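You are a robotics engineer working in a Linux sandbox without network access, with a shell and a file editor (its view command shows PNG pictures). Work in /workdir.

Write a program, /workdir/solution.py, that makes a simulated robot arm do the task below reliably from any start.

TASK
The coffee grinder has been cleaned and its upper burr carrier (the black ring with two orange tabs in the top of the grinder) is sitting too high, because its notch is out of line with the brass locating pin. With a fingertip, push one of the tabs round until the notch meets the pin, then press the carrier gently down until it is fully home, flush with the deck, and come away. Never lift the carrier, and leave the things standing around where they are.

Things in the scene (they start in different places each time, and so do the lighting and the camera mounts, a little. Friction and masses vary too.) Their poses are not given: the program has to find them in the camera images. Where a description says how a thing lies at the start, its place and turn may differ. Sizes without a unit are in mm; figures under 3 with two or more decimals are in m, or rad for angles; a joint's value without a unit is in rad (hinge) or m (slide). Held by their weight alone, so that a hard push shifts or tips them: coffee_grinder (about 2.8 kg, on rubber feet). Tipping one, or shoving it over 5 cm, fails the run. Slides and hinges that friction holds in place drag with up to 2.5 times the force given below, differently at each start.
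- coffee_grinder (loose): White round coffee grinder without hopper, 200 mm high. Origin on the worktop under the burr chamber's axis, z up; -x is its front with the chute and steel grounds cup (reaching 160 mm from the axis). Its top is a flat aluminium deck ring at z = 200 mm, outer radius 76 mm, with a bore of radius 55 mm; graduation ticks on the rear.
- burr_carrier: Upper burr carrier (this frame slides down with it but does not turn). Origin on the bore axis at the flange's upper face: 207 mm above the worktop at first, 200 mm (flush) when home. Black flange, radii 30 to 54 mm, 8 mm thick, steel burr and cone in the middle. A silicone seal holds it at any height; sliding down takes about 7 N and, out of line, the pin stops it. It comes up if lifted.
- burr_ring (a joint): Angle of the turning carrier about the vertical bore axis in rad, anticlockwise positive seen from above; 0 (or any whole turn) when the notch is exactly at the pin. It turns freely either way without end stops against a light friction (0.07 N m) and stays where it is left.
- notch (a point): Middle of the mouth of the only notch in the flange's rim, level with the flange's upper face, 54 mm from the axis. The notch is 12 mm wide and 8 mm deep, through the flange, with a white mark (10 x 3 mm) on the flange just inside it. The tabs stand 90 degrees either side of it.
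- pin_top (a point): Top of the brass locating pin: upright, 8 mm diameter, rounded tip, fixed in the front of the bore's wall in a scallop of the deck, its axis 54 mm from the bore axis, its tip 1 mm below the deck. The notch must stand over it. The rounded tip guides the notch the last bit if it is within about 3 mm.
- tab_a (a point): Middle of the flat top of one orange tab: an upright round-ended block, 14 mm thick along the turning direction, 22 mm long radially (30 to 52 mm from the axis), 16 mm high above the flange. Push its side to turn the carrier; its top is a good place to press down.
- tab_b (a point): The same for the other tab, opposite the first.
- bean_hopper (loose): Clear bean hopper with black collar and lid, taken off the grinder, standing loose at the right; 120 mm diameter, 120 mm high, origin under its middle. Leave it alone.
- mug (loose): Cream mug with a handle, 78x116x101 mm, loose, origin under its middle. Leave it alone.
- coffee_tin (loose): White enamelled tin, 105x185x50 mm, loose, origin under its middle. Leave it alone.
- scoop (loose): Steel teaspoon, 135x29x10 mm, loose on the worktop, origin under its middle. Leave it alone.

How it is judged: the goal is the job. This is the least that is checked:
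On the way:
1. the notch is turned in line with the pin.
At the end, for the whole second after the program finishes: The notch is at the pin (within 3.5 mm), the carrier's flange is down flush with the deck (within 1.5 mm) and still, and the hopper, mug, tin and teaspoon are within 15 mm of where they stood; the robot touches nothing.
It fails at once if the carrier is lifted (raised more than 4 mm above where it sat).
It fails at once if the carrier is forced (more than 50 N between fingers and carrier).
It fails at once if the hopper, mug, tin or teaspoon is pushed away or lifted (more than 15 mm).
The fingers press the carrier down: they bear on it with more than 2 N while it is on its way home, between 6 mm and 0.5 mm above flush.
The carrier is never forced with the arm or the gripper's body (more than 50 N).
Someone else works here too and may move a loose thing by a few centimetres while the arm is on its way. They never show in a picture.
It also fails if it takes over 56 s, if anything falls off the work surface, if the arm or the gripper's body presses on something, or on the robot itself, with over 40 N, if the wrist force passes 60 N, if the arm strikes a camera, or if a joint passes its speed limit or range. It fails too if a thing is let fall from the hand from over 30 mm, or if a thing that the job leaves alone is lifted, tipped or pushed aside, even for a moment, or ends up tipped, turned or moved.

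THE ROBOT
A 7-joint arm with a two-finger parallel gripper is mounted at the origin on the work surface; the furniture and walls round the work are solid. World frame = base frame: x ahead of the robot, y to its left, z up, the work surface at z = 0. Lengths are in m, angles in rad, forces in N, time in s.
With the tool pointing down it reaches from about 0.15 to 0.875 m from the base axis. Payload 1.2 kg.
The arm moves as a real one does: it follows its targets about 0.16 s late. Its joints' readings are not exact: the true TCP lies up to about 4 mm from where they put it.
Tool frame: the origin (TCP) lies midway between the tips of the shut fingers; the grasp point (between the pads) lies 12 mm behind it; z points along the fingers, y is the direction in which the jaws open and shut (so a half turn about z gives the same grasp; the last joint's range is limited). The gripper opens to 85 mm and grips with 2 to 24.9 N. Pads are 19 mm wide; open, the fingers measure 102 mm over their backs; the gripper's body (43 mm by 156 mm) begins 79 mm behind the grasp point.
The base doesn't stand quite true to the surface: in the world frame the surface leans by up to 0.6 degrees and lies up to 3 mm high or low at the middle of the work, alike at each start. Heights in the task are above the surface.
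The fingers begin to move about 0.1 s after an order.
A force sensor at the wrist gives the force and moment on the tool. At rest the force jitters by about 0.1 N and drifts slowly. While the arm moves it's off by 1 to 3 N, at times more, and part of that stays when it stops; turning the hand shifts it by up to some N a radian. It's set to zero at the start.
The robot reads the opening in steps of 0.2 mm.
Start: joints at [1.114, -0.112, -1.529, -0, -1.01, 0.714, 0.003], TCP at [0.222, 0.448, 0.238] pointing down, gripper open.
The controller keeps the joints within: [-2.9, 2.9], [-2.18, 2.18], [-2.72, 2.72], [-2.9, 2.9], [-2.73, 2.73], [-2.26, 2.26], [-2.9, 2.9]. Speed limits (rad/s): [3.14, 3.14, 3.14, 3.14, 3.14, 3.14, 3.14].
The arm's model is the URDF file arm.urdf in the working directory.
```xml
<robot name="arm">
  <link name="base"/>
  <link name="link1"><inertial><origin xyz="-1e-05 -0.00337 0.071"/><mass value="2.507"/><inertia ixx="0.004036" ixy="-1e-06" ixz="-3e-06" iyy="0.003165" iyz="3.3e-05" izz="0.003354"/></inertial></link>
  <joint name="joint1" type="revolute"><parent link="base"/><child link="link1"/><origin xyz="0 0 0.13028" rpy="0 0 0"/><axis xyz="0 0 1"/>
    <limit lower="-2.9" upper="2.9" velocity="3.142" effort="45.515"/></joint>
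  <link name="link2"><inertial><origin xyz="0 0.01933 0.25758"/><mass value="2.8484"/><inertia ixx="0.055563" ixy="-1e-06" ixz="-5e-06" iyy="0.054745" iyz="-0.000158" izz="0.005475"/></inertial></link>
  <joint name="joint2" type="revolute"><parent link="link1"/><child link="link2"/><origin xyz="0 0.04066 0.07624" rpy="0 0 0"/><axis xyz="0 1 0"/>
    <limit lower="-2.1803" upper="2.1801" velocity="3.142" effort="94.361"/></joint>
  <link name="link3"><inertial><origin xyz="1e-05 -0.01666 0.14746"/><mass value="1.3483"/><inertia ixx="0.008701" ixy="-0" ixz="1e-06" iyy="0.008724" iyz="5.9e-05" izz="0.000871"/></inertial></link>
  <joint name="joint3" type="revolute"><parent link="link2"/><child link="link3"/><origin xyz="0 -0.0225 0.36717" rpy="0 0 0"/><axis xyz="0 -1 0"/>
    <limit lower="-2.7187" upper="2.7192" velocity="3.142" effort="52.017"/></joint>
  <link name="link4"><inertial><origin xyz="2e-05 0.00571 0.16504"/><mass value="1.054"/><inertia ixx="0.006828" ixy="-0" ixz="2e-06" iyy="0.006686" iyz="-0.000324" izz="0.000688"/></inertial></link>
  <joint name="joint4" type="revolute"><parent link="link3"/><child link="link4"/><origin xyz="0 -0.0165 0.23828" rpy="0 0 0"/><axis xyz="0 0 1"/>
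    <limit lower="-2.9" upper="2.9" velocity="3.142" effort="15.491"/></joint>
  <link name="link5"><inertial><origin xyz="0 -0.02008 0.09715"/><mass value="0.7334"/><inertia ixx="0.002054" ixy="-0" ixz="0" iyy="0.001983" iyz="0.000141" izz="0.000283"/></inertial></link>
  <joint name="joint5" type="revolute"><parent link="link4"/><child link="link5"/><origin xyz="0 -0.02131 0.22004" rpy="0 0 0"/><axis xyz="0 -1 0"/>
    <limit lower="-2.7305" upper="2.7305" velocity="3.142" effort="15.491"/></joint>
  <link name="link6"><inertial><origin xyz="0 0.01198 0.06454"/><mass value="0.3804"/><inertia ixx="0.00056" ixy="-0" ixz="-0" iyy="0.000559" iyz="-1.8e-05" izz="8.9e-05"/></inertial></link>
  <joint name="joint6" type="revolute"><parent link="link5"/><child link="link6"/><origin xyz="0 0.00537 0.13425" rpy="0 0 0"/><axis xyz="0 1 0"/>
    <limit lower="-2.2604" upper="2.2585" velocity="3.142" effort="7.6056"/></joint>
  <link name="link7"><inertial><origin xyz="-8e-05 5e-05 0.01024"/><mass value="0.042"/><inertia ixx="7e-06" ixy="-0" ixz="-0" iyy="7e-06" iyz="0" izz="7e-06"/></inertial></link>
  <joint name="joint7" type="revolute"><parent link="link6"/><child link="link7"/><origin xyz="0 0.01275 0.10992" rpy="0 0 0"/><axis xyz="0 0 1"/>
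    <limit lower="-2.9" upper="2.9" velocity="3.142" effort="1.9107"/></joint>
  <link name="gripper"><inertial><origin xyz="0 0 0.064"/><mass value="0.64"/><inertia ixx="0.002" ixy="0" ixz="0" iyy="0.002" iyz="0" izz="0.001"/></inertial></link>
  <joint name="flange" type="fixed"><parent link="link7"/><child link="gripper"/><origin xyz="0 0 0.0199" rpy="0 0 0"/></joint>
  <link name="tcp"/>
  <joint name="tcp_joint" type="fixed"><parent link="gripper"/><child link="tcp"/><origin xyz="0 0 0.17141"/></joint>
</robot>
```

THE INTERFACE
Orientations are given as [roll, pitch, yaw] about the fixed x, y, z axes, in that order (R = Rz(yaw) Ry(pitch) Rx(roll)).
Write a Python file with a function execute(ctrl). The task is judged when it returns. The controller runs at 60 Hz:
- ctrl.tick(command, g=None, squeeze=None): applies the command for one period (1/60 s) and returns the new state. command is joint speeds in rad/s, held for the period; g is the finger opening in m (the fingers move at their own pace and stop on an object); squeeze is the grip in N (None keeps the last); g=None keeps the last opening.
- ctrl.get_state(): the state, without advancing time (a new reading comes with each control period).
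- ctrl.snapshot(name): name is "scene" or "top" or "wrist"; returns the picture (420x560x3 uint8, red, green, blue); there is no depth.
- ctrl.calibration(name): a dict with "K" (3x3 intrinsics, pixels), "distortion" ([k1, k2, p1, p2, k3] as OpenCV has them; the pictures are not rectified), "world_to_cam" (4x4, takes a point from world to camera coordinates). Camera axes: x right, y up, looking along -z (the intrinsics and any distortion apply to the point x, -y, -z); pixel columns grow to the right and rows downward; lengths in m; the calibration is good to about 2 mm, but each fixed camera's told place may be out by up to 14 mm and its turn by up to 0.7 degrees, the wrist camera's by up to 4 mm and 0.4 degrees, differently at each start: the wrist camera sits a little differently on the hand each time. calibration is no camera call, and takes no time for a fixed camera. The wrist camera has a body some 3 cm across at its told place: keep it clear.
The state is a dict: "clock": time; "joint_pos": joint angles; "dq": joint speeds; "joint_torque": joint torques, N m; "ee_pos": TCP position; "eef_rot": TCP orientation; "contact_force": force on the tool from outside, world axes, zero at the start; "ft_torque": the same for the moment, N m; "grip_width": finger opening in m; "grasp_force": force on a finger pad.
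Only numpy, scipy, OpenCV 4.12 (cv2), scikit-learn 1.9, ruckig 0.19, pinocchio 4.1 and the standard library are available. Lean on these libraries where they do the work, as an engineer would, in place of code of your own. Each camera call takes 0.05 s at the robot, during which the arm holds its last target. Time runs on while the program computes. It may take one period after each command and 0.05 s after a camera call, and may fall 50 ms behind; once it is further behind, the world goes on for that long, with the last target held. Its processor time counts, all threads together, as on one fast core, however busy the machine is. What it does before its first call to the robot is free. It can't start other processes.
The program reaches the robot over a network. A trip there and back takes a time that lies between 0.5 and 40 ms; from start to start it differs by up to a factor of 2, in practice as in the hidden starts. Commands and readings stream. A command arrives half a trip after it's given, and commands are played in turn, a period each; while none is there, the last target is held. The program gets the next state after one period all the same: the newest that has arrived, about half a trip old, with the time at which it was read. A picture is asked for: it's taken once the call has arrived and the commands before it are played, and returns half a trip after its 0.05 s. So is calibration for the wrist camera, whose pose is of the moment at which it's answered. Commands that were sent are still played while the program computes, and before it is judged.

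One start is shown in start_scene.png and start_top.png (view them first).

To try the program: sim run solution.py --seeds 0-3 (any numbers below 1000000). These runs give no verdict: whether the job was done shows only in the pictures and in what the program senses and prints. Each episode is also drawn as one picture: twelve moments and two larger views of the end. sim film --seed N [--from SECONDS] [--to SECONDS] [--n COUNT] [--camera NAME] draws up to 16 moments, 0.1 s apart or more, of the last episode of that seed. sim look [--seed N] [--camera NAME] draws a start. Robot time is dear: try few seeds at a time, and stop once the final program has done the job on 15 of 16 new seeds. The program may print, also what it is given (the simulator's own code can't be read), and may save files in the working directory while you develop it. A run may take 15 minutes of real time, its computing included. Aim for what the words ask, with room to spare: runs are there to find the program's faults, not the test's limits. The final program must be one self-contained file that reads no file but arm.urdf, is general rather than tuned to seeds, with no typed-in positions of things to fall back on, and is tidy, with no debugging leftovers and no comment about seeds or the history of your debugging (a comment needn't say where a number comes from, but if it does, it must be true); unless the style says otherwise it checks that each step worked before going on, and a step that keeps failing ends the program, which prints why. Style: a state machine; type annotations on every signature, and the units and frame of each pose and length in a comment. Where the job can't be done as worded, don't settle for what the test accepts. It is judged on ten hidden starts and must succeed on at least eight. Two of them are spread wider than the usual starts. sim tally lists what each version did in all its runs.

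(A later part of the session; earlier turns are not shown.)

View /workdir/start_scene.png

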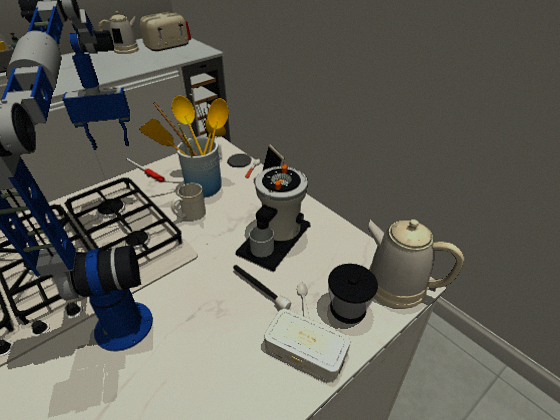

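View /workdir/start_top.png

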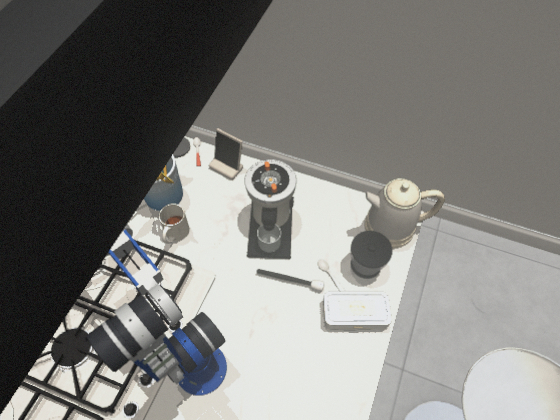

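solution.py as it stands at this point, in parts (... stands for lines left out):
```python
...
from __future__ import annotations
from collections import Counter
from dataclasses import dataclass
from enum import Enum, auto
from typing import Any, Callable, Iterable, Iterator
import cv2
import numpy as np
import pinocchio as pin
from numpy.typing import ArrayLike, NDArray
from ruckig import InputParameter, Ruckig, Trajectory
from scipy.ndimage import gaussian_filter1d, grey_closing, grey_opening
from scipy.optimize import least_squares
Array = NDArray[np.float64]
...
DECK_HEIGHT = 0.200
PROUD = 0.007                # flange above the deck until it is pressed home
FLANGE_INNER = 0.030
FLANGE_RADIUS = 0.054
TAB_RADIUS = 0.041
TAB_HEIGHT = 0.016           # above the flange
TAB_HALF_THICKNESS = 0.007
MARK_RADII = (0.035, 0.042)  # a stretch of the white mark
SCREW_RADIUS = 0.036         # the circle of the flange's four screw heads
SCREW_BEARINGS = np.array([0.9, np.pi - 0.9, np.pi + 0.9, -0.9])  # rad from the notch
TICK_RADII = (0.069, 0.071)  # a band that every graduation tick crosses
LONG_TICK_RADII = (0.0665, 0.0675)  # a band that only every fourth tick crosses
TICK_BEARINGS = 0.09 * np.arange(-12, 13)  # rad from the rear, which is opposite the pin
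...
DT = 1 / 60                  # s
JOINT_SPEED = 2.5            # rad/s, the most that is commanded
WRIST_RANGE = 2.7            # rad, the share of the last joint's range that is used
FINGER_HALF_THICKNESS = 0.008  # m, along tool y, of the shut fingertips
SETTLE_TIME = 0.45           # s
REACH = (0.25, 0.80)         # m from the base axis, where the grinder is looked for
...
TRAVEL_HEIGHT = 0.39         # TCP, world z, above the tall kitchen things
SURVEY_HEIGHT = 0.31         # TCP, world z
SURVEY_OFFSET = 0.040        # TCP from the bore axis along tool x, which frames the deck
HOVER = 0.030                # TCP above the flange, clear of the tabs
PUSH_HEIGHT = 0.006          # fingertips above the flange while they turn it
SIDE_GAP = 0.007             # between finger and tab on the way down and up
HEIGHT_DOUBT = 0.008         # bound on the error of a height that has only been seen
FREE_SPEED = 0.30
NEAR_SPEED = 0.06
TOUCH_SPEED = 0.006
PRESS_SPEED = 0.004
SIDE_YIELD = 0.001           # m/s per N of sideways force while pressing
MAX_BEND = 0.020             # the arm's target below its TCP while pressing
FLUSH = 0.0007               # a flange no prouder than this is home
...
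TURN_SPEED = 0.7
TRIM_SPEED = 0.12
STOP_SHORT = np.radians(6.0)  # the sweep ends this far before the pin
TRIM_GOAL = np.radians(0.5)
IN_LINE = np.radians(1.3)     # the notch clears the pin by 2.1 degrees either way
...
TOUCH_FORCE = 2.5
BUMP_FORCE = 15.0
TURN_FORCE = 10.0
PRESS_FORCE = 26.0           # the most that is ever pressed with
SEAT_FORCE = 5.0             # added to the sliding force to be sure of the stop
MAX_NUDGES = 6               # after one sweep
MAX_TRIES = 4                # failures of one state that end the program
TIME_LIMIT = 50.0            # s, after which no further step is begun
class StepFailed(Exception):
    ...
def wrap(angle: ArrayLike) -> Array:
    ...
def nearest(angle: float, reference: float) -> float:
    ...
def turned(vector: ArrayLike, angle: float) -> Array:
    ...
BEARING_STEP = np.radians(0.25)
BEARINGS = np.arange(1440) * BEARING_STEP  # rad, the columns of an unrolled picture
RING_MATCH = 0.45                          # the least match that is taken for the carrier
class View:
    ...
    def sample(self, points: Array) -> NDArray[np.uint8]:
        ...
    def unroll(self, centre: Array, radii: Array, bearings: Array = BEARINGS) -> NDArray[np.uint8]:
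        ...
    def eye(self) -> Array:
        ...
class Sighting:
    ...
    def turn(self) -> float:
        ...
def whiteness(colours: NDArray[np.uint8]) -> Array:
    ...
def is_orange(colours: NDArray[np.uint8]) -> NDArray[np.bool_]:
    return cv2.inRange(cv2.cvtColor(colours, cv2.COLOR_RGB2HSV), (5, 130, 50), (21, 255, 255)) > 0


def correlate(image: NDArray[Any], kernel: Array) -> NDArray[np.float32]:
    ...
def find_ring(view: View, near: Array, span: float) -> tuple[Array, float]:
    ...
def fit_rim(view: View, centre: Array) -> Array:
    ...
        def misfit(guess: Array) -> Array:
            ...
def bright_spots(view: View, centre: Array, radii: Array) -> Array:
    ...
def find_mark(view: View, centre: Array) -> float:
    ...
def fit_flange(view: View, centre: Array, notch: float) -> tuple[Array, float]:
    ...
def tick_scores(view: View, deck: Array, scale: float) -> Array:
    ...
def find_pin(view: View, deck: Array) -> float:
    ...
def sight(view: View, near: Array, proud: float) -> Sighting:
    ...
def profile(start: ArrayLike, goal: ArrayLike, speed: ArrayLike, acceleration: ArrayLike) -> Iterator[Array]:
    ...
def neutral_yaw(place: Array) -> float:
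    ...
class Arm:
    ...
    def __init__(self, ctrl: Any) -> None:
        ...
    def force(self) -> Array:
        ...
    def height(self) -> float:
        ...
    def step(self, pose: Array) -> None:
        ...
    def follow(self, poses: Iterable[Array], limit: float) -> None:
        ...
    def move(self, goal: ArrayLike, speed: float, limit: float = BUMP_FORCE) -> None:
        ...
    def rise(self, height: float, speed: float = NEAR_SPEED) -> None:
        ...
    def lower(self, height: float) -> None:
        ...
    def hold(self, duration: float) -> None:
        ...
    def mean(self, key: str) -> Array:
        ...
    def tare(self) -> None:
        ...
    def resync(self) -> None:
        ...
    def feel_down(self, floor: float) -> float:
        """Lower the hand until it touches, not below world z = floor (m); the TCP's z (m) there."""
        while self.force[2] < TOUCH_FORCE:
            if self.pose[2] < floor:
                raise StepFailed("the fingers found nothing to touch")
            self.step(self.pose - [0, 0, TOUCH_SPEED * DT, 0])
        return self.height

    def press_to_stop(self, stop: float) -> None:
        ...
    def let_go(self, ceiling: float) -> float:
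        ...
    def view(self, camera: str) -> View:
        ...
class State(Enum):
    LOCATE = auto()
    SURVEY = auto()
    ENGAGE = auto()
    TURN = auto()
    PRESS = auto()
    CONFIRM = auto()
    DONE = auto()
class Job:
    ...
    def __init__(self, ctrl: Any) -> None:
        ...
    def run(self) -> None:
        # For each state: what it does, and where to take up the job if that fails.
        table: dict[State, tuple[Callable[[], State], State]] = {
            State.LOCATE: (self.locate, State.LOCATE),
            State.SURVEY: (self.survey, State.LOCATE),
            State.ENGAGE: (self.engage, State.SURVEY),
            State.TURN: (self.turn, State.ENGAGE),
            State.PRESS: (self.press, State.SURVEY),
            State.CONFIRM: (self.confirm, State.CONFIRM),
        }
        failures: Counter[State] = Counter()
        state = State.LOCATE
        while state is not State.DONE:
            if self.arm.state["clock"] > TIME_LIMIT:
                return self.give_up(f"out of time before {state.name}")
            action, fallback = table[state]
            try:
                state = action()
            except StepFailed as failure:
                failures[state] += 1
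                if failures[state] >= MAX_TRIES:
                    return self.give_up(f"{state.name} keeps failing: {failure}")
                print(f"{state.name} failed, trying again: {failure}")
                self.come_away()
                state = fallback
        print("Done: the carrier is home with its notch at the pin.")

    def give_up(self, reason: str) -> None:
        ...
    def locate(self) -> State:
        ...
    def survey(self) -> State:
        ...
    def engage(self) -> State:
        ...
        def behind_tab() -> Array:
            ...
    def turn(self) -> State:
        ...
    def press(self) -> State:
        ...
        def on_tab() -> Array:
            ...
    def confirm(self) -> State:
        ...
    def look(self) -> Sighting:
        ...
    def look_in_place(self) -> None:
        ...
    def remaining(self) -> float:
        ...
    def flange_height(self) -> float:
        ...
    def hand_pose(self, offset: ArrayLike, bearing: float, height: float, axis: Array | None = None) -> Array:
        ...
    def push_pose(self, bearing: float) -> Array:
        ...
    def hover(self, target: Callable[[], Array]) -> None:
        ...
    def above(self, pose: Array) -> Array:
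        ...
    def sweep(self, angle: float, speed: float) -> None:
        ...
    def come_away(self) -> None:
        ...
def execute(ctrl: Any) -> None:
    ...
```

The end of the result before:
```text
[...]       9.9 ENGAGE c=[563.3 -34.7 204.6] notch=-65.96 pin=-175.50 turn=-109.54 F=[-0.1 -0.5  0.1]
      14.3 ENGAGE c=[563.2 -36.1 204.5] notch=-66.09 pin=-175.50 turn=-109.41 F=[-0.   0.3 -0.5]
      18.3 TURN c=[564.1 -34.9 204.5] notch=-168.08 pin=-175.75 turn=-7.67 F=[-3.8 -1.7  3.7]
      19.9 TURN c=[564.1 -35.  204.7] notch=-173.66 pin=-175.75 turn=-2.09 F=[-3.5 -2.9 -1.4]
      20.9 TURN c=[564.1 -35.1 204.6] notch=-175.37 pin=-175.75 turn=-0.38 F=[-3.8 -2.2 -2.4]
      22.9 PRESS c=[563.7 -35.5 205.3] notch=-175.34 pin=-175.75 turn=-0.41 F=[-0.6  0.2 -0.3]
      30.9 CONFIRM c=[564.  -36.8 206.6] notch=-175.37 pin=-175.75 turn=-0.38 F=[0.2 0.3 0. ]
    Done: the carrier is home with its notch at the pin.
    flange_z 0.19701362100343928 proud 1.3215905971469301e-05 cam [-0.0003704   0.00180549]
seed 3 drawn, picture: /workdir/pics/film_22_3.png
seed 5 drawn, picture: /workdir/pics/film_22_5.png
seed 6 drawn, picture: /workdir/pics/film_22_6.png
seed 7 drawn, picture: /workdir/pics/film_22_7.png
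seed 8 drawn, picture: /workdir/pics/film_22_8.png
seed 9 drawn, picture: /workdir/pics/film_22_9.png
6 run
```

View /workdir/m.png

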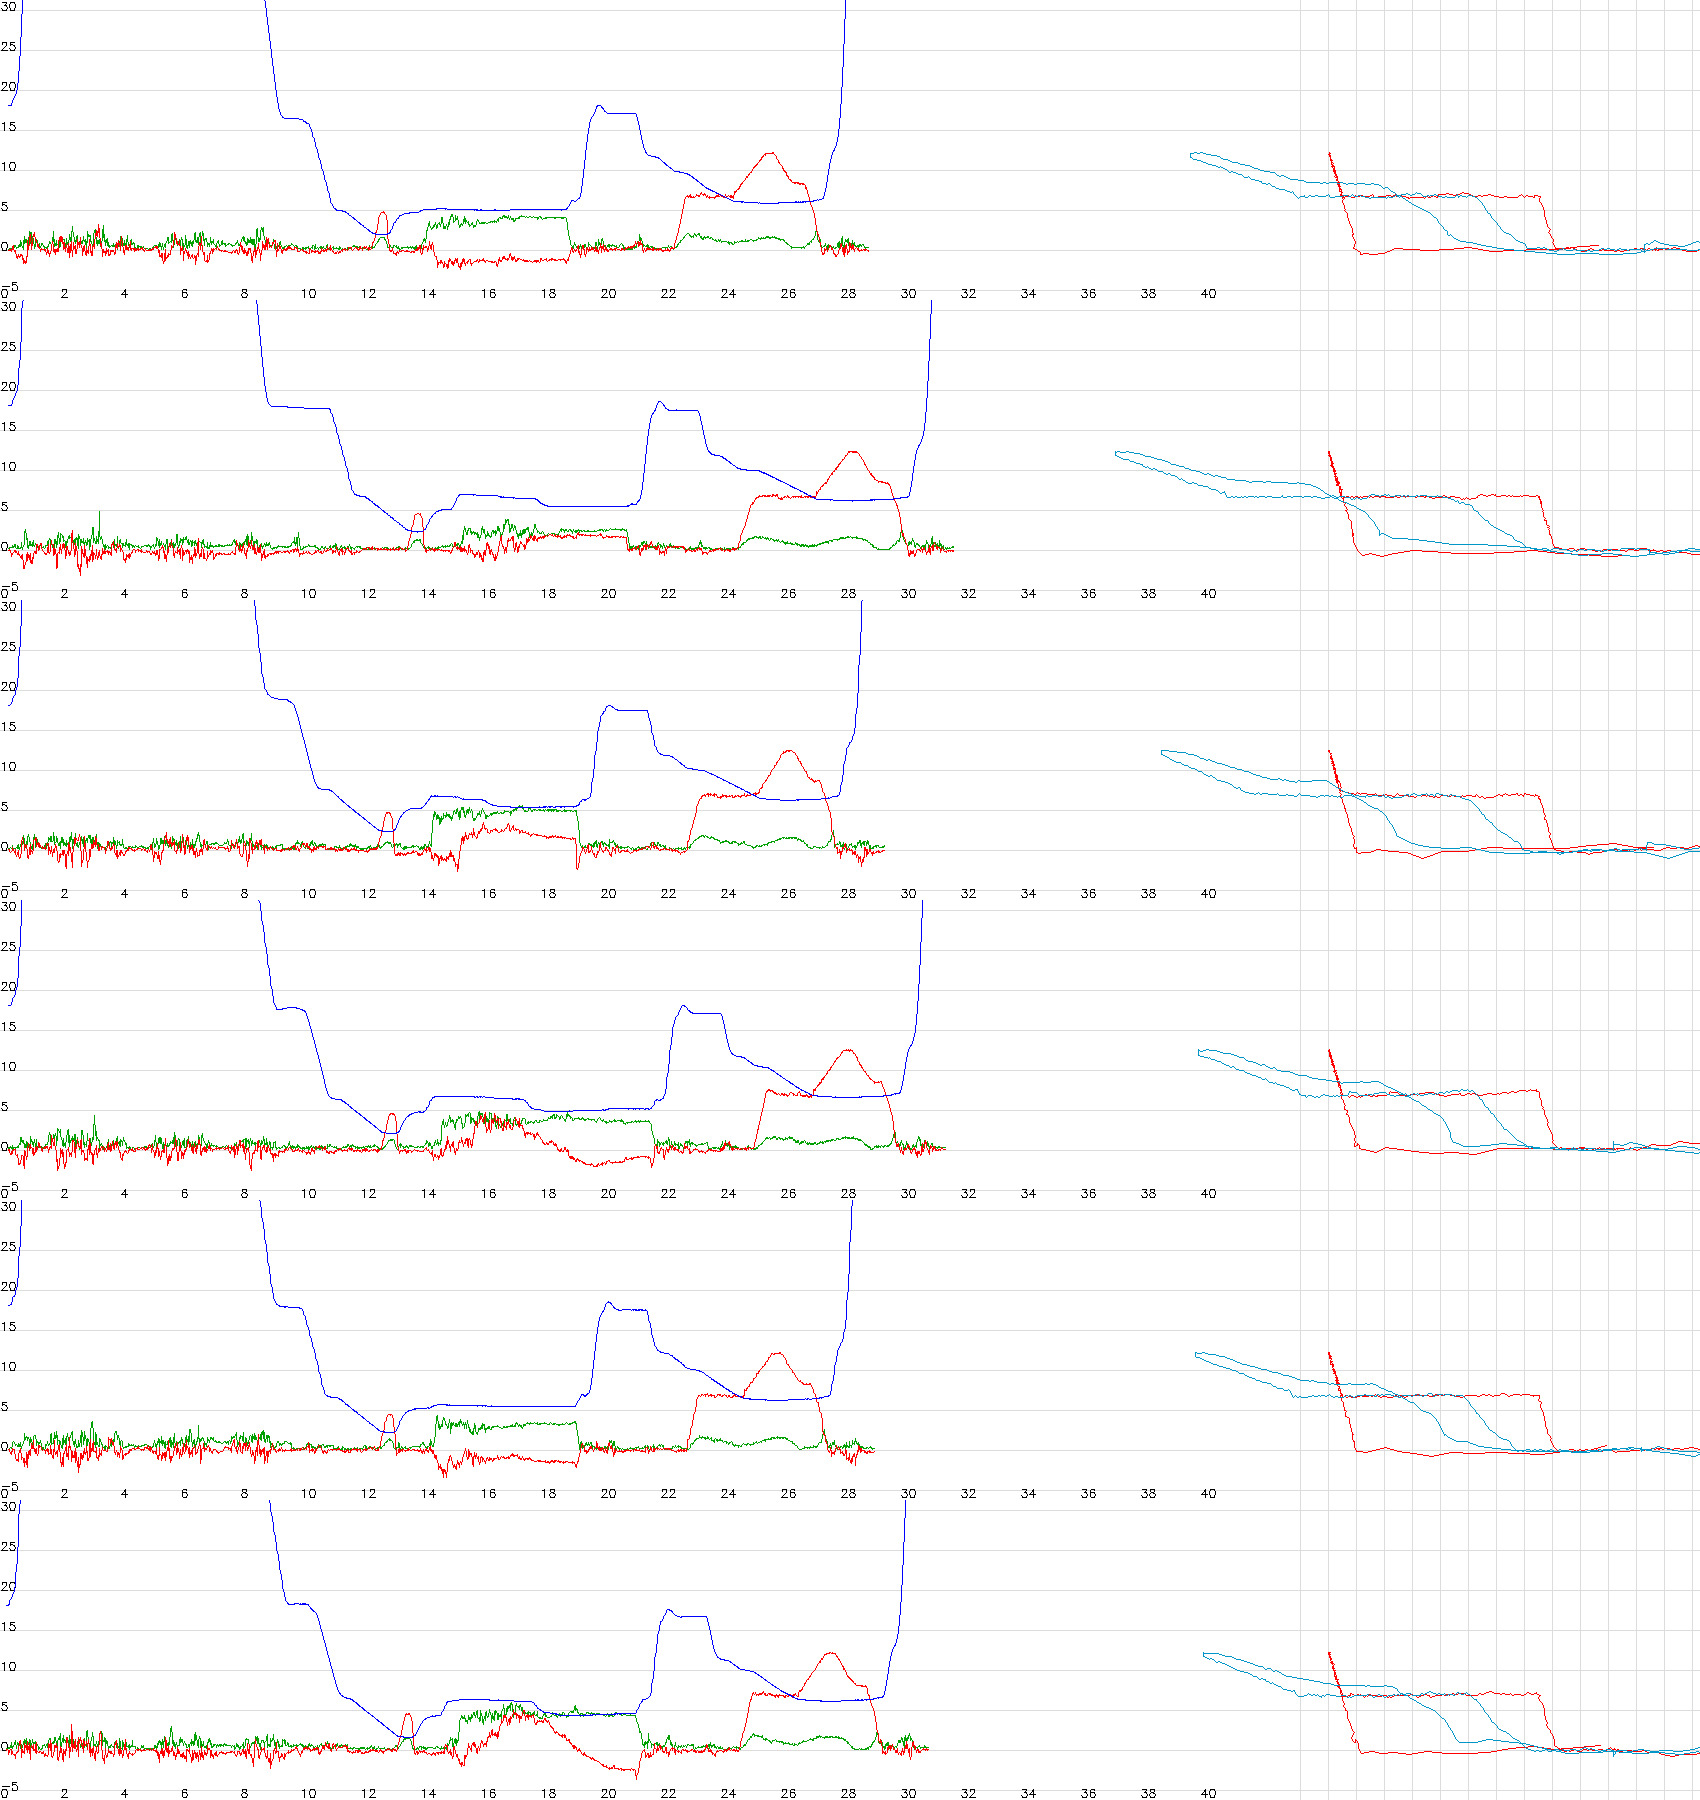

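```bash
cd /workdir; python - <<'E'
s=open('solution.py').read()
s=s.replace("(21, 255, 255)","(26, 255, 255)")
s=s.replace("if self.pose[2] < floor:","if self.height < floor:")
s=s.replace('''        print("Done: the carrier is home with its notch at the pin.")''','''        print(f"Done: the flange is {1000 * self.proud:.2f} mm from flush by touch, "
              f"the notch {1000 * FLANGE_RADIUS * abs(self.top.turn):.2f} mm from the pin by sight.")''')
open('solution.py','w').write(s)
E
python an7.py 8
cat > kin.py <<'E'
import numpy as np, pinocchio as pin, itertools, solution as S
m=pin.buildModelFromUrdf('arm.urdf');d=m.createData();f=m.getFrameId('tcp')
class C:
    def __init__(s): s.q=np.array([1.114,-0.112,-1.529,0,-1.01,0.714,0.003]);s.t=0;s.v=0;s.Q=[]
    def get_state(s):
        pin.framesForwardKinematics(m,d,s.q);T=d.oMf[f]
        return dict(clock=s.t,joint_pos=s.q.copy(),ee_pos=T.translation.copy(),eef_rot=pin.rpy.matrixToRpy(T.rotation),contact_force=np.zeros(3))
    def tick(s,v,g=None): s.q=s.q+v/60;s.t+=1/60;s.v=max(s.v,abs(v).max());s.Q.append(s.q);return s.get_state()
np.set_printoptions(precision=2,suppress=True)
for (x,y),phi,dl in itertools.product([(.33,-.2),(.38,.15),(.72,.15),(.74,-.2)],[-1.2,0,.8],[-3.1,.05,3.1]):
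    c=C();j=S.Job(c);cen=np.array([x,y,.207]);pinb=np.pi+phi;st={'n':pinb-dl};E=[0]
    S.find_ring=lambda *a:(cen.copy(),1.);j.arm.view=lambda n:None
    S.sight=lambda *a:S.Sighting(cen.copy(),float(S.wrap(st['n'])),float(S.wrap(pinb)))
    j.arm.feel_down=lambda fl:.207
    sw=j.sweep;st['b']=None
    def sweep(a,v):
        if st['b'] is None: st['b']=-S.SIDE_GAP/S.TAB_RADIUS
        n=st['b']+a; st['n']+=j.direction*max(0,n); st['b']=min(n,0); sw(a,v)
    j.sweep=sweep
    stp=j.arm.step
    def step(p): stp(p);E.append(np.linalg.norm(j.arm.state['ee_pos']-p[:3]))
    j.arm.step=step
    r=[j.locate(),j.survey(),j.engage(),j.turn()]
    Q=np.array(c.Q); print(x,y,phi,dl,r[-1].name,f't={c.t:.1f} v={c.v:.2f} err={max(E)*1e3:.2f}',abs(Q).max(0),f'{Q[:,2].max():.2f}')
E
python kin.py; cat solution.py
```

```text
[[0.66 0.47 0.83 0.44 0.01]
 [0.76 0.48 0.83 0.47 0.02]
 [0.8  0.56 0.83 0.56 0.01]
 [0.72 0.47 0.81 0.42 0.02]
 [0.77 0.58 0.82 0.49 0.01]
 [0.83 0.62 0.83 0.55 0.  ]
 [0.83 0.62 0.83 0.55 0.  ]
 [0.77 0.58 0.82 0.49 0.01]
 [0.71 0.52 0.77 0.46 0.02]
 [0.77 0.59 0.82 0.56 0.01]
 [0.76 0.57 0.83 0.44 0.01]
 [0.75 0.49 0.82 0.5  0.02]]
wrist match min 0.6419777274131775 rival max 0.36678433418273926
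928 Counter()
[[0.01 0.02]
 [0.3  0.41]
 [0.37 0.79]]
0.33 -0.2 -1.2 -3.1 PRESS t=21.2 v=2.02 err=0.00 [1.11 0.59 1.88 0.   1.3  0.96 2.34] -1.20
0.33 -0.2 -1.2 0.05 PRESS t=17.2 v=2.00 err=0.00 [1.11 0.59 1.87 0.   1.3  0.96 1.68] -1.20
0.33 -0.2 -1.2 3.1 PRESS t=20.3 v=2.00 err=0.00 [1.11 0.59 1.87 0.   1.3  0.96 2.4 ] -1.20
0.33 -0.2 0 -3.1 PRESS t=21.9 v=2.00 err=0.00 [1.11 0.59 1.87 0.   1.3  0.96 2.29] -1.20
0.33 -0.2 0 0.05 PRESS t=16.2 v=2.00 err=0.00 [1.11 0.59 1.81 0.   1.3  0.96 1.68] -1.20
0.33 -0.2 0 3.1 PRESS t=20.1 v=2.00 err=0.00 [1.11 0.59 1.88 0.   1.3  0.96 2.22] -1.20
0.33 -0.2 0.8 -3.1 PRESS t=22.1 v=2.00 err=0.00 [1.11 0.59 1.88 0.   1.3  0.96 2.71] -1.20
0.33 -0.2 0.8 0.05 PRESS t=16.5 v=2.00 err=0.00 [1.11 0.59 1.86 0.   1.3  0.96 1.68] -1.20
0.33 -0.2 0.8 3.1 PRESS t=20.5 v=2.00 err=0.00 [1.11 0.59 1.88 0.   1.3  0.96 2.77] -1.20
0.38 0.15 -1.2 -3.1 PRESS t=20.9 v=2.00 err=0.00 [1.11 0.45 1.83 0.   1.17 0.96 2.7 ] -1.20
0.38 0.15 -1.2 0.05 PRESS t=15.5 v=2.00 err=0.00 [1.11 0.45 1.83 0.   1.17 0.96 1.67] -1.20
0.38 0.15 -1.2 3.1 PRESS t=19.3 v=2.00 err=0.00 [1.11 0.45 1.83 0.   1.17 0.96 2.71] -1.20
0.38 0.15 0 -3.1 PRESS t=20.2 v=2.01 err=0.00 [1.11 0.46 1.84 0.   1.17 0.96 2.06] -1.20
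0.38 0.15 0 0.05 PRESS t=16.2 v=2.00 err=0.00 [1.11 0.44 1.82 0.   1.17 0.96 1.67] -1.20
0.38 0.15 0 3.1 PRESS t=19.0 v=2.00 err=0.00 [1.11 0.46 1.84 0.   1.17 0.96 2.14] -1.20
0.38 0.15 0.8 -3.1 PRESS t=20.6 v=2.00 err=0.00 [1.11 0.46 1.84 0.   1.17 0.96 2.18] -1.20
0.38 0.15 0.8 0.05 PRESS t=15.0 v=2.00 err=0.00 [1.11 0.35 1.76 0.   1.17 0.96 1.67] -1.20
0.38 0.15 0.8 3.1 PRESS t=18.9 v=2.00 err=0.00 [1.11 0.46 1.84 0.   1.17 0.96 2.1 ] -1.20
0.72 0.15 -1.2 -3.1 PRESS t=20.2 v=1.97 err=0.00 [1.11 0.6  1.53 0.   1.07 1.31 2.74] -0.51
0.72 0.15 -1.2 0.05 PRESS t=16.2 v=1.95 err=0.00 [1.11 0.58 1.53 0.   1.07 1.31 1.63] -0.51
0.72 0.15 -1.2 3.1 PRESS t=19.9 v=1.95 err=0.00 [1.11 0.62 1.53 0.   1.07 1.31 2.71] -0.51
0.72 0.15 0 -3.1 PRESS t=20.9 v=1.96 err=0.00 [1.11 0.58 1.53 0.   1.07 1.31 1.83] -0.51
0.72 0.15 0 0.05 PRESS t=16.8 v=1.96 err=0.00 [1.11 0.58 1.53 0.   1.07 1.31 1.63] -0.51
0.72 0.15 0 3.1 PRESS t=19.5 v=1.95 err=0.00 [1.11 0.58 1.53 0.   1.07 1.31 1.95] -0.51
0.72 0.15 0.8 -3.1 PRESS t=21.3 v=1.95 err=0.00 [1.11 0.6  1.53 0.   1.07 1.31 2.32] -0.51
0.72 0.15 0.8 0.05 PRESS t=15.6 v=1.95 err=0.00 [1.11 0.58 1.53 0.   1.07 1.31 1.63] -0.51
0.72 0.15 0.8 3.1 PRESS t=19.5 v=1.95 err=0.00 [1.11 0.58 1.53 0.   1.07 1.31 2.22] -0.51
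0.74 -0.2 -1.2 -3.1 PRESS t=21.1 v=1.97 err=0.00 [1.11 0.69 1.53 0.   1.11 1.41 2.56] -0.37
0.74 -0.2 -1.2 0.05 PRESS t=17.0 v=1.95 err=0.00 [1.11 0.69 1.53 0.   1.11 1.41 1.62] -0.37
0.74 -0.2 -1.2 3.1 PRESS t=20.4 v=1.95 err=0.00 [1.11 0.72 1.53 0.   1.11 1.41 2.65] -0.37
0.74 -0.2 0 -3.1 PRESS t=21.7 v=1.95 err=0.00 [1.11 0.69 1.53 0.   1.11 1.41 2.  ] -0.37
0.74 -0.2 0 0.05 PRESS t=16.2 v=1.95 err=0.00 [1.11 0.69 1.53 0.   1.11 1.41 1.62] -0.37
0.74 -0.2 0 3.1 PRESS t=20.1 v=1.95 err=0.00 [1.11 0.69 1.53 0.   1.11 1.41 1.89] -0.37
0.74 -0.2 0.8 -3.1 PRESS t=22.1 v=1.95 err=0.00 [1.11 0.72 1.53 0.   1.11 1.41 2.7 ] -0.37
0.74 -0.2 0.8 0.05 PRESS t=16.4 v=1.95 err=0.00 [1.11 0.69 1.53 0.   1.11 1.41 1.62] -0.37
0.74 -0.2 0.8 3.1 PRESS t=20.3 v=1.95 err=0.00 [1.11 0.69 1.53 0.   1.11 1.41 2.68] -0.37
"""Seat a coffee grinder's burr carrier: turn its notch to the pin, then press it home.

Units are m, rad, N and s. Points are in the world (= robot base) frame unless a comment
says otherwise, and a bearing is an angle about world z, anticlockwise from world x.
A hand pose is [x, y, z, yaw] of the TCP in the world frame with the tool pointing down;
yaw is the bearing of the tool's x axis.
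"""
from __future__ import annotations

from collections import Counter
from dataclasses import dataclass
from enum import Enum, auto
from typing import Any, Callable, Iterable, Iterator

import cv2
import numpy as np
import pinocchio as pin
from numpy.typing import ArrayLike, NDArray
from ruckig import InputParameter, Ruckig, Trajectory
from scipy.ndimage import gaussian_filter1d, grey_closing, grey_opening
from scipy.optimize import least_squares

Array = NDArray[np.float64]

# The grinder, in m: heights above the worktop or the named face, radii from the bore axis.
DECK_HEIGHT = 0.200
PROUD = 0.007                # flange above the deck until it is pressed home
FLANGE_INNER = 0.030
FLANGE_RADIUS = 0.054
TAB_RADIUS = 0.041
TAB_HEIGHT = 0.016           # above the flange
TAB_HALF_THICKNESS = 0.007
MARK_RADII = (0.035, 0.042)  # a stretch of the white mark
SCREW_RADIUS = 0.036         # the circle of the flange's four screw heads
SCREW_BEARINGS = np.array([0.9, np.pi - 0.9, np.pi + 0.9, -0.9])  # rad from the notch
TICK_RADII = (0.069, 0.071)  # a band that every graduation tick crosses
LONG_TICK_RADII = (0.0665, 0.0675)  # a band that only every fourth tick crosses
TICK_BEARINGS = 0.09 * np.arange(-12, 13)  # rad from the rear, which is opposite the pin

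# The robot.
DT = 1 / 60                  # s
JOINT_SPEED = 2.5            # rad/s, the most that is commanded
WRIST_RANGE = 2.7            # rad, the share of the last joint's range that is used
FINGER_HALF_THICKNESS = 0.008  # m, along tool y, of the shut fingertips
SETTLE_TIME = 0.45           # s
REACH = (0.25, 0.80)         # m from the base axis, where the grinder is looked for

# The moves, in m and m/s.
TRAVEL_HEIGHT = 0.39         # TCP, world z, above the tall kitchen things
SURVEY_HEIGHT = 0.31         # TCP, world z
SURVEY_OFFSET = 0.040        # TCP from the bore axis along tool x, which frames the deck
HOVER = 0.030                # TCP above the flange, clear of the tabs
PUSH_HEIGHT = 0.006          # fingertips above the flange while they turn it
SIDE_GAP = 0.007             # between finger and tab on the way down and up
HEIGHT_DOUBT = 0.008         # bound on the error of a height that has only been seen
FREE_SPEED = 0.30
NEAR_SPEED = 0.06
TOUCH_SPEED = 0.006
PRESS_SPEED = 0.004
SIDE_YIELD = 0.001           # m/s per N of sideways force while pressing
MAX_BEND = 0.020             # the arm's target below its TCP while pressing
FLUSH = 0.0007               # a flange no prouder than this is home

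# The turn, in rad and rad/s.
TURN_SPEED = 0.7
TRIM_SPEED = 0.12
STOP_SHORT = np.radians(6.0)  # the sweep ends this far before the pin
TRIM_GOAL = np.radians(0.5)
IN_LINE = np.radians(1.3)     # the notch clears the pin by 2.1 degrees either way

# Forces, in N.
TOUCH_FORCE = 2.5
BUMP_FORCE = 15.0
TURN_FORCE = 10.0
PRESS_FORCE = 26.0           # the most that is ever pressed with
SEAT_FORCE = 5.0             # added to the sliding force to be sure of the stop

MAX_NUDGES = 6               # after one sweep
MAX_TRIES = 4                # failures of one state that end the program
TIME_LIMIT = 50.0            # s, after which no further step is begun


class StepFailed(Exception):
    """A step's check did not pass."""


def wrap(angle: ArrayLike) -> Array:
    """The same angle (rad) in [-pi, pi)."""
    return (np.asarray(angle) + np.pi) % (2 * np.pi) - np.pi


def nearest(angle: float, reference: float) -> float:
    """The same angle (rad) within half a turn of reference (rad)."""
    return reference + float(wrap(angle - reference))


def turned(vector: ArrayLike, angle: float) -> Array:
    """A plane vector turned anticlockwise by angle (rad)."""
    cos, sin = np.cos(angle), np.sin(angle)
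    return np.array([[cos, -sin], [sin, cos]]) @ np.asarray(vector)


# ---------------------------------------------------------------------------- vision

BEARING_STEP = np.radians(0.25)
BEARINGS = np.arange(1440) * BEARING_STEP  # rad, the columns of an unrolled picture
RING_MATCH = 0.45                          # the least match that is taken for the carrier


@dataclass
class View:
    """A picture with its camera's calibration."""

    image: NDArray[np.uint8]
    calibration: dict[str, Any]

    def sample(self, points: Array) -> NDArray[np.uint8]:
        """Colours at a grid of world points (m, rows x columns x 3); black outside the picture."""
        to_camera = np.asarray(self.calibration["world_to_cam"])
        local = (points @ to_camera[:3, :3].T + to_camera[:3, 3]) * [1, -1, -1]
        x, y = local[..., 0] / local[..., 2], local[..., 1] / local[..., 2]
        k1, k2, p1, p2, k3 = self.calibration["distortion"]
        r2 = x * x + y * y
        radial = 1 + r2 * (k1 + r2 * (k2 + r2 * k3))
        matrix = np.asarray(self.calibration["K"])
        u = matrix[0, 0] * (x * radial + 2 * p1 * x * y + p2 * (r2 + 2 * x * x)) + matrix[0, 2]
        v = matrix[1, 1] * (y * radial + 2 * p2 * x * y + p1 * (r2 + 2 * y * y)) + matrix[1, 2]
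        return cv2.remap(self.image, u.astype(np.float32), v.astype(np.float32), cv2.INTER_LINEAR)

    def unroll(self, centre: Array, radii: Array, bearings: Array = BEARINGS) -> NDArray[np.uint8]:
        """Colours on level circles about a world point (m): a row per radius (m)."""
        spokes = np.stack([np.cos(bearings), np.sin(bearings), np.zeros_like(bearings)], axis=-1)
        return self.sample(centre + radii[:, None, None] * spokes)

    def eye(self) -> Array:
        """The camera's place (m, world)."""
        return np.linalg.inv(self.calibration["world_to_cam"])[:3, 3]


@dataclass
class Sighting:
    """The grinder's top as one wrist picture shows it."""

    centre: Array  # m, world: the bore axis at the flange's upper face
    notch: float   # rad, world bearing from the bore axis
    pin: float     # rad, world bearing from the bore axis

    @property
    def turn(self) -> float:
        """The shorter turn (rad, anticlockwise) that brings the notch to the pin."""
        return float(wrap(self.pin - self.notch))


def whiteness(colours: NDArray[np.uint8]) -> Array:
    """Log of the weakest channel: low on black, orange and blue; a shadow only shifts it."""
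    return np.log(colours.min(axis=-1) + 10.0)


def is_orange(colours: NDArray[np.uint8]) -> NDArray[np.bool_]:
    return cv2.inRange(cv2.cvtColor(colours, cv2.COLOR_RGB2HSV), (5, 130, 50), (26, 255, 255)) > 0


def correlate(image: NDArray[Any], kernel: Array) -> NDArray[np.float32]:
    return cv2.matchTemplate(image.astype(np.float32), kernel.astype(np.float32), cv2.TM_CCORR)


def find_ring(view: View, near: Array, span: float) -> tuple[Array, float]:
    """The likeliest black ring with orange on it and a bright deck round it.

    Searches the level plane through near (m, world), up to span (m) either way in x and y.
    Returns the ring's centre (m, world) and how well it matches (at most 1).
    """
    cell = 0.002  # m
    half, cells = round(FLANGE_RADIUS / cell) + 2, round(span / cell)
    offsets = cell * np.arange(-cells - half, cells + half + 1)
    x, y = np.meshgrid(near[0] + offsets, near[1] + offsets, indexing="ij")
    colours = view.sample(np.stack([x, y, np.full_like(x, near[2])], axis=-1))
    # Only the direction of an edge counts, so that light and shade matter little.
    slope = np.dstack(np.gradient(cv2.GaussianBlur(whiteness(colours), (0, 0), 1.0)))
    edges = slope / (np.linalg.norm(slope, axis=-1, keepdims=True) + 0.05)

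    outward = cell * np.dstack(np.mgrid[-half:half + 1, -half:half + 1])
    radius = np.linalg.norm(outward, axis=-1, keepdims=True)
    rim = np.exp(-0.5 * ((radius - FLANGE_RADIUS) / cell) ** 2)
    flange = (radius > FLANGE_INNER) & (radius < FLANGE_RADIUS)
    match = correlate(edges, outward / FLANGE_RADIUS * rim / rim.sum())
    orange_share = correlate(is_orange(colours), flange / flange.sum())

    x, y = x[half:-half, half:-half], y[half:-half, half:-half]
    distance = np.hypot(x, y)
    match *= (orange_share > 0.02) & (distance > REACH[0]) & (distance < REACH[1])
    best = np.unravel_index(np.argmax(match), match.shape)
    return np.array([x[best], y[best], near[2]]), float(match[best])


def fit_rim(view: View, centre: Array) -> Array:
    """The flange's centre (m, world) from its rim's place and size, starting at a guess."""
    eye, bearings = view.eye(), BEARINGS[::8]
    bounds = (centre - 0.02, centre + 0.02)
    for band in (0.007, 0.003):  # m either side of the rim
        radii = FLANGE_RADIUS + np.arange(-band, band, 0.0001)
        rise = gaussian_filter1d(whiteness(view.unroll(centre, radii, bearings)), 4, axis=0, order=1)
        edge = radii[rise.argmax(axis=0)]
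        rays = centre - eye + np.c_[edge * np.cos(bearings), edge * np.sin(bearings), 0 * edge]
        slopes = (rays[:, :2] / rays[:, 2:])[rise.max(axis=0) > 0.03]
        if len(slopes) < len(bearings) / 2:
            raise StepFailed("too little of the flange's rim is in view")

        def misfit(guess: Array) -> Array:
            """Each edge point's distance (m) from the rim of a flange centred at guess (m, world)."""
            points = eye[:2] + slopes * (guess[2] - eye[2])
            return np.linalg.norm(points - guess[:2], axis=1) - FLANGE_RADIUS

        fit = least_squares(misfit, centre, bounds=bounds, loss="cauchy", f_scale=0.0003, x_scale=0.001, gtol=None)
        centre = fit.x
    if np.sum(np.abs(fit.fun) < 0.0012) < len(bearings) / 2:
        raise StepFailed("the flange's rim does not fit a circle")
    return centre


def bright_spots(view: View, centre: Array, radii: Array) -> Array:
    """How far narrow bright things stand out, on circles of radii (m) about centre (m, world)."""
    white = gaussian_filter1d(whiteness(view.unroll(centre, radii)), 1.5, axis=1, mode="wrap")
    return white - grey_opening(white, size=(1, 60), mode="wrap")


def find_mark(view: View, centre: Array) -> float:
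    """The white mark's rough world bearing (rad) about the flange's centre (m, world)."""
    strength = bright_spots(view, centre, np.linspace(*MARK_RADII, 8)).min(axis=0)
    tabs = is_orange(view.unroll(centre + [0, 0, TAB_HEIGHT / 2], np.array([TAB_RADIUS])))[0]
    quarter = len(BEARINGS) // 4
    strength *= np.roll(tabs, quarter) | np.roll(tabs, -quarter)
    strength = gaussian_filter1d(strength, 6, mode="wrap")
    if strength.max() < 0.3:
        raise StepFailed("the notch's white mark is not in view")
    return float(BEARINGS[strength.argmax()])


def fit_flange(view: View, centre: Array, notch: float) -> tuple[Array, float]:
    """Refine the flange's centre (m, world) and the notch's world bearing (rad) on the mark and
    the screws, which lie in its face; the rim's outline shifts a little with the viewpoint."""
    spots = bright_spots(view, centre, SCREW_RADIUS + np.linspace(-0.001, 0.001, 5)).mean(axis=0)
    window = BEARING_STEP * np.arange(-32, 33)
< truncated lines 297-405 >
...rray(pose)
        self.state = self.ctrl.tick(speeds, g=0.0)

    def follow(self, poses: Iterable[Array], limit: float) -> None:
        """Go through hand poses, one per period; fail if the force passes limit (N)."""
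        for pose in poses:
            self.step(pose)
            if np.linalg.norm(self.force) > limit:
                raise StepFailed(f"the hand met a force of over {limit:.0f} N")

    def move(self, goal: ArrayLike, speed: float, limit: float = BUMP_FORCE) -> None:
        """Go to a hand pose at up to speed (m/s per axis); fail if the force passes limit (N)."""
        self.follow(profile(self.pose, goal, [speed] * 3 + [1.9], [0.8] * 3 + [5.0]), limit)

    def rise(self, height: float, speed: float = NEAR_SPEED) -> None:
        """Go straight up to a world z (m), unless already above it."""
        if self.pose[2] < height:
            self.move([*self.pose[:2], height, self.pose[3]], speed, np.inf)

    def lower(self, height: float) -> None:
        """Go straight down to a world z (m) short of any contact, and zero the force there."""
        self.move([*self.pose[:2], height, self.pose[3]], NEAR_SPEED / 2, TURN_FORCE)
        self.hold(0.25)
        if self.force[2] > 2 * TOUCH_FORCE:
            raise StepFailed("the fingers came down on something")
        self.tare()

    def hold(self, duration: float) -> None:
        """Keep the target for duration (s)."""
        for _ in range(round(duration / DT)):
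            self.step(self.pose)

    def mean(self, key: str) -> Array:
        """A reading of the state, averaged over a few periods at rest."""
        readings = []
        for _ in range(6):
            self.step(self.pose)
            readings.append(self.state[key])
        return np.mean(readings, axis=0)

    def tare(self) -> None:
        """Zero the force; the hand must be at rest and free."""
        self.force_zero = self.mean("contact_force")

    def resync(self) -> None:
        """Take the joints' readings as their targets; the hand must be at rest and free."""
        self.joints = self.mean("joint_pos")

    def feel_down(self, floor: float) -> float:
        """Lower the hand until it touches, not below world z = floor (m); the TCP's z (m) there."""
        while self.force[2] < TOUCH_FORCE:
            if self.height < floor:
                raise StepFailed("the fingers found nothing to touch")
            self.step(self.pose - [0, 0, TOUCH_SPEED * DT, 0])
        return self.height

    def press_to_stop(self, stop: float) -> None:
        """Press down on a sliding thing that should come to a stop with the TCP at world z = stop (m).

        Near the stop the force may rise only a little above what the sliding took. The hand gives
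        way sideways, since the arm would otherwise drag the tab round as it bends under the load.
        """
        limit = PRESS_FORCE
        while self.force[2] < limit and self.pose[2] > stop - MAX_BEND:
            self.step(self.pose + DT * np.r_[SIDE_YIELD * self.force[:2], -PRESS_SPEED, 0])
            if self.height > stop + 0.001:
                limit = min(PRESS_FORCE, self.force[2] + SEAT_FORCE)
        self.hold(0.3)

    def let_go(self, ceiling: float) -> float:
        """Ease off until only just touching, not above world z = ceiling (m); the TCP's z (m) there."""
        while self.force[2] > TOUCH_FORCE and self.pose[2] < ceiling:
            self.step(self.pose + DT * np.r_[SIDE_YIELD * self.force[:2], TOUCH_SPEED, 0])
        return self.height

    def view(self, camera: str) -> View:
        return View(self.ctrl.snapshot(camera), self.ctrl.calibration(camera))


# ---------------------------------------------------------------------------- the job

class State(Enum):
    LOCATE = auto()
    SURVEY = auto()
    ENGAGE = auto()
    TURN = auto()
    PRESS = auto()
    CONFIRM = auto()
    DONE = auto()


class Job:
    """The state machine. Each state checks its own work and returns the next state."""

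    def __init__(self, ctrl: Any) -> None:
        self.arm = Arm(ctrl)
        self.top = Sighting(np.zeros(3), 0.0, 0.0)  # the latest sighting
        self.camera_error = np.zeros(2)  # m, a sighting's error along and left of the hand's yaw
        self.flange_z: float | None = None  # m, world z of the TCP touching the flange, once felt
        self.proud = PROUD               # m, flange above the deck
        self.axis = np.zeros(2)          # m, world xy that the fingers circle about
        self.direction = 1.0             # of the push: 1 anticlockwise, -1 clockwise
        self.bearing = 0.0               # rad, world bearing of a tab that the fingers would just touch
        self.beside_tab = False          # the fingers are down between the tabs

    def run(self) -> None:
        # For each state: what it does, and where to take up the job if that fails.
        table: dict[State, tuple[Callable[[], State], State]] = {
            State.LOCATE: (self.locate, State.LOCATE),
            State.SURVEY: (self.survey, State.LOCATE),
            State.ENGAGE: (self.engage, State.SURVEY),
            State.TURN: (self.turn, State.ENGAGE),
            State.PRESS: (self.press, State.SURVEY),
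            State.CONFIRM: (self.confirm, State.CONFIRM),
        }
        failures: Counter[State] = Counter()
        state = State.LOCATE
        while state is not State.DONE:
            if self.arm.state["clock"] > TIME_LIMIT:
                return self.give_up(f"out of time before {state.name}")
            action, fallback = table[state]
            try:
                state = action()
            except StepFailed as failure:
                failures[state] += 1
                if failures[state] >= MAX_TRIES:
                    return self.give_up(f"{state.name} keeps failing: {failure}")
                print(f"{state.name} failed, trying again: {failure}")
                self.come_away()
                state = fallback
        print(f"Done: the flange is {1000 * self.proud:.2f} mm from flush by touch, "
              f"the notch {1000 * FLANGE_RADIUS * abs(self.top.turn):.2f} mm from the pin by sight.")

    def give_up(self, reason: str) -> None:
        self.come_away()
        print(f"Stopped: {reason}")

    # States

    def locate(self) -> State:
        """Find the grinder roughly with the fixed cameras and bring the hand over it."""
        arm = self.arm
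        middle = np.array([np.mean(REACH), 0.0, DECK_HEIGHT + PROUD])  # m, world
        found = [find_ring(arm.view(camera), middle, 0.45) for camera in ("scene", "top")]
        centre, match = max(found, key=lambda candidate: candidate[1])
        if match < RING_MATCH:
            raise StepFailed("neither fixed camera shows the carrier")
        self.top.centre = centre
        arm.rise(TRAVEL_HEIGHT, FREE_SPEED)
        arm.move(self.hand_pose([SURVEY_OFFSET, 0], neutral_yaw(centre) + np.pi / 2, TRAVEL_HEIGHT), FREE_SPEED)
        return State.SURVEY

    def survey(self) -> State:
        """Look from two opposite yaws: the wrist camera's mounting error turns with the hand,
        so it is half the difference between the two sightings."""
        arm, centres = self.arm, []
        middle = neutral_yaw(self.top.centre)
        first = np.copysign(np.pi / 2, arm.pose[3] - middle)
        self.camera_error = np.zeros(2)
        for yaw in (middle + first, middle - first):
            arm.move(self.hand_pose([SURVEY_OFFSET, 0], yaw, SURVEY_HEIGHT), FREE_SPEED)
            centres.append(self.look().centre)
        arm.resync()
        error = (centres[1] - centres[0])[:2] / 2
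        if np.linalg.norm(error) > 0.008:
            raise StepFailed("the grinder moved between the two looks")
        self.camera_error = turned(error, -arm.pose[3])
        self.top.centre = np.mean(centres, axis=0)
        return State.PRESS if abs(self.top.turn) < IN_LINE else State.ENGAGE

    def engage(self) -> State:
        """Lower the fingertips behind a tab, feeling for the flange to get their height."""
        arm = self.arm
        self.direction = np.copysign(1.0, self.top.turn)
        # Of the two tabs, take the one whose path is nearer the middle of the last joint's range.
        middle = neutral_yaw(self.top.centre)
        halfway = self.top.notch + self.top.turn / 2
        side = min((np.pi / 2, -np.pi / 2), key=lambda offset: abs(wrap(halfway + offset - middle)))
        tab = nearest(halfway + side, middle) - self.top.turn / 2

        def behind_tab() -> Array:
            """Hand pose for the latest sighting."""
            self.axis = self.top.centre[:2]
            self.bearing = nearest(self.top.notch + side, tab) - self.direction * SIDE_GAP / TAB_RADIUS
            return self.push_pose(self.bearing)

        self.hover(behind_tab)
        if abs(self.top.turn) < IN_LINE:
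            return State.PRESS
        if self.flange_z is None:
            seen = self.top.centre[2]
            arm.lower(seen + HEIGHT_DOUBT)
            self.flange_z = arm.feel_down(seen - HEIGHT_DOUBT)
        self.beside_tab = True
        arm.move(self.push_pose(self.bearing), NEAR_SPEED / 2)
        self.look_in_place()
        return State.TURN

    def turn(self) -> State:
        """Sweep the tab round to just short of the pin, then close the rest by looking and nudging."""
        self.sweep(SIDE_GAP / TAB_RADIUS + max(self.remaining() - STOP_SHORT, -IN_LINE), TURN_SPEED)
        for _ in range(MAX_NUDGES):
            if self.remaining() < TRIM_GOAL:
                break
            self.sweep(min(0.75 * self.remaining(), 2 * STOP_SHORT), TRIM_SPEED)
        if abs(self.top.turn) > IN_LINE:
            raise StepFailed(f"the notch is {np.degrees(self.top.turn):.1f} degrees off the pin")
        self.come_away()
        return State.PRESS

    def press(self) -> State:
        """Press slowly on a tab's top until the carrier stops, and check how far it went."""
        arm = self.arm
        side = min((np.pi / 2, -np.pi / 2), key=lambda offset: abs(wrap(self.top.notch + offset - arm.pose[3])))

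        def on_tab() -> Array:
            """Hand pose for the latest sighting."""
            bearing = nearest(self.top.notch + side, neutral_yaw(self.top.centre))
            return self.hand_pose([TAB_RADIUS, 0], bearing, self.flange_height() + TAB_HEIGHT)

        self.hover(on_tab)
        if self.proud > PROUD / 2 and abs(self.top.turn) > 1.5 * IN_LINE:
            raise StepFailed("the notch is no longer at the pin")
        expected = on_tab()[2]
        arm.lower(expected + (HEIGHT_DOUBT if self.flange_z is None else 0.003))
        touched = arm.feel_down(expected - HEIGHT_DOUBT)
        arm.press_to_stop(touched - self.proud)
        travel = touched - arm.let_go(touched)
        if travel > self.proud + 0.003:
            raise StepFailed("the fingers slipped off the tab")
        self.proud -= travel
        self.flange_z = touched - travel - TAB_HEIGHT
        if self.proud > FLUSH:
            raise StepFailed(f"the carrier stopped {1000 * self.proud:.1f} mm above the deck")
        self.come_away()
        return State.CONFIRM

    def confirm(self) -> State:
        """Come away, and check from there that the notch is still at the pin."""
        self.arm.move(self.hand_pose([SURVEY_OFFSET, 0], self.arm.pose[3], SURVEY_HEIGHT), FREE_SPEED)
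        if abs(self.look().turn) * FLANGE_RADIUS > 0.003:
            raise StepFailed("the notch is not at the pin")
        return State.DONE

    # What the states share

    def look(self) -> Sighting:
        """Let the arm settle and take a new sighting with the wrist camera."""
        self.arm.hold(SETTLE_TIME)
        self.top = sight(self.arm.view("wrist"), self.top.centre, self.proud)
        self.top.centre[:2] -= turned(self.camera_error, self.arm.pose[3])
        return self.top

    def look_in_place(self) -> None:
        """Take a new sighting, which must show the grinder where the push was planned."""
        if np.linalg.norm(self.look().centre[:2] - self.axis) > 0.005:
            raise StepFailed("the grinder has moved")

    def remaining(self) -> float:
        """The turn (rad) still needed in the push's direction; negative past the pin."""
        return nearest(self.direction * self.top.turn, np.pi / 2)

    def flange_height(self) -> float:
        """World z (m) of the TCP on the flange: as felt, or until then as seen."""
        return self.top.centre[2] if self.flange_z is None else self.flange_z

    def hand_pose(self, offset: ArrayLike, bearing: float, height: float, axis: Array | None = None) -> Array:
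        """The hand pose at world z = height (m) and at offset (m, along and left of the world bearing,
        rad) from axis (m, world xy; by default as last seen), its yaw as near bearing as it can be."""
        axis = self.top.centre[:2] if axis is None else axis
        middle = neutral_yaw(axis)
        yaw = np.clip(bearing, middle - WRIST_RANGE, middle + WRIST_RANGE)
        return np.r_[axis + turned(offset, bearing), height, yaw]

    def push_pose(self, bearing: float) -> Array:
        """The hand pose with a finger's back flat against a tab at a world bearing (rad)."""
        offset = [TAB_RADIUS, -self.direction * (TAB_HALF_THICKNESS + FINGER_HALF_THICKNESS)]
        return self.hand_pose(offset, bearing, self.flange_height() + PUSH_HEIGHT, self.axis)

    def hover(self, target: Callable[[], Array]) -> None:
        """Stop above a hand pose that depends on the sighting, once a fresh look agrees with it."""
        for _ in range(3):
            self.arm.move(self.above(target()), FREE_SPEED)
            self.look()
            goal = self.above(target())
            if np.linalg.norm(goal[:2] - self.arm.pose[:2]) < 0.004:
                self.arm.tare()
                self.arm.move(goal, NEAR_SPEED)
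                return
        raise StepFailed("the grinder does not stay where it was seen")

    def above(self, pose: Array) -> Array:
        """The hand pose over the given one, clear of the tabs."""
        return np.r_[pose[:2], self.flange_height() + HOVER, pose[3]]

    def sweep(self, angle: float, speed: float) -> None:
        """Carry the fingers on round the bore axis by angle (rad) at up to speed (rad/s), and look."""
        goal = self.bearing + self.direction * angle
        path = profile([self.bearing], [goal], [speed], [1.5])
        self.arm.follow((self.push_pose(bearing) for (bearing,) in path), TURN_FORCE)
        self.bearing = goal
        self.look_in_place()

    def come_away(self) -> None:
        """Rise clear of the tabs, first backing off a tab's side so as not to drag the carrier up."""
        arm = self.arm
        if self.beside_tab:
            back = turned([0, -self.direction * SIDE_GAP], arm.pose[3])
            arm.move(arm.pose + np.r_[back, 0, 0], NEAR_SPEED, np.inf)
            self.beside_tab = False
        arm.rise(self.flange_height() + HOVER)


def execute(ctrl: Any) -> None:
    Job(ctrl).run()
```

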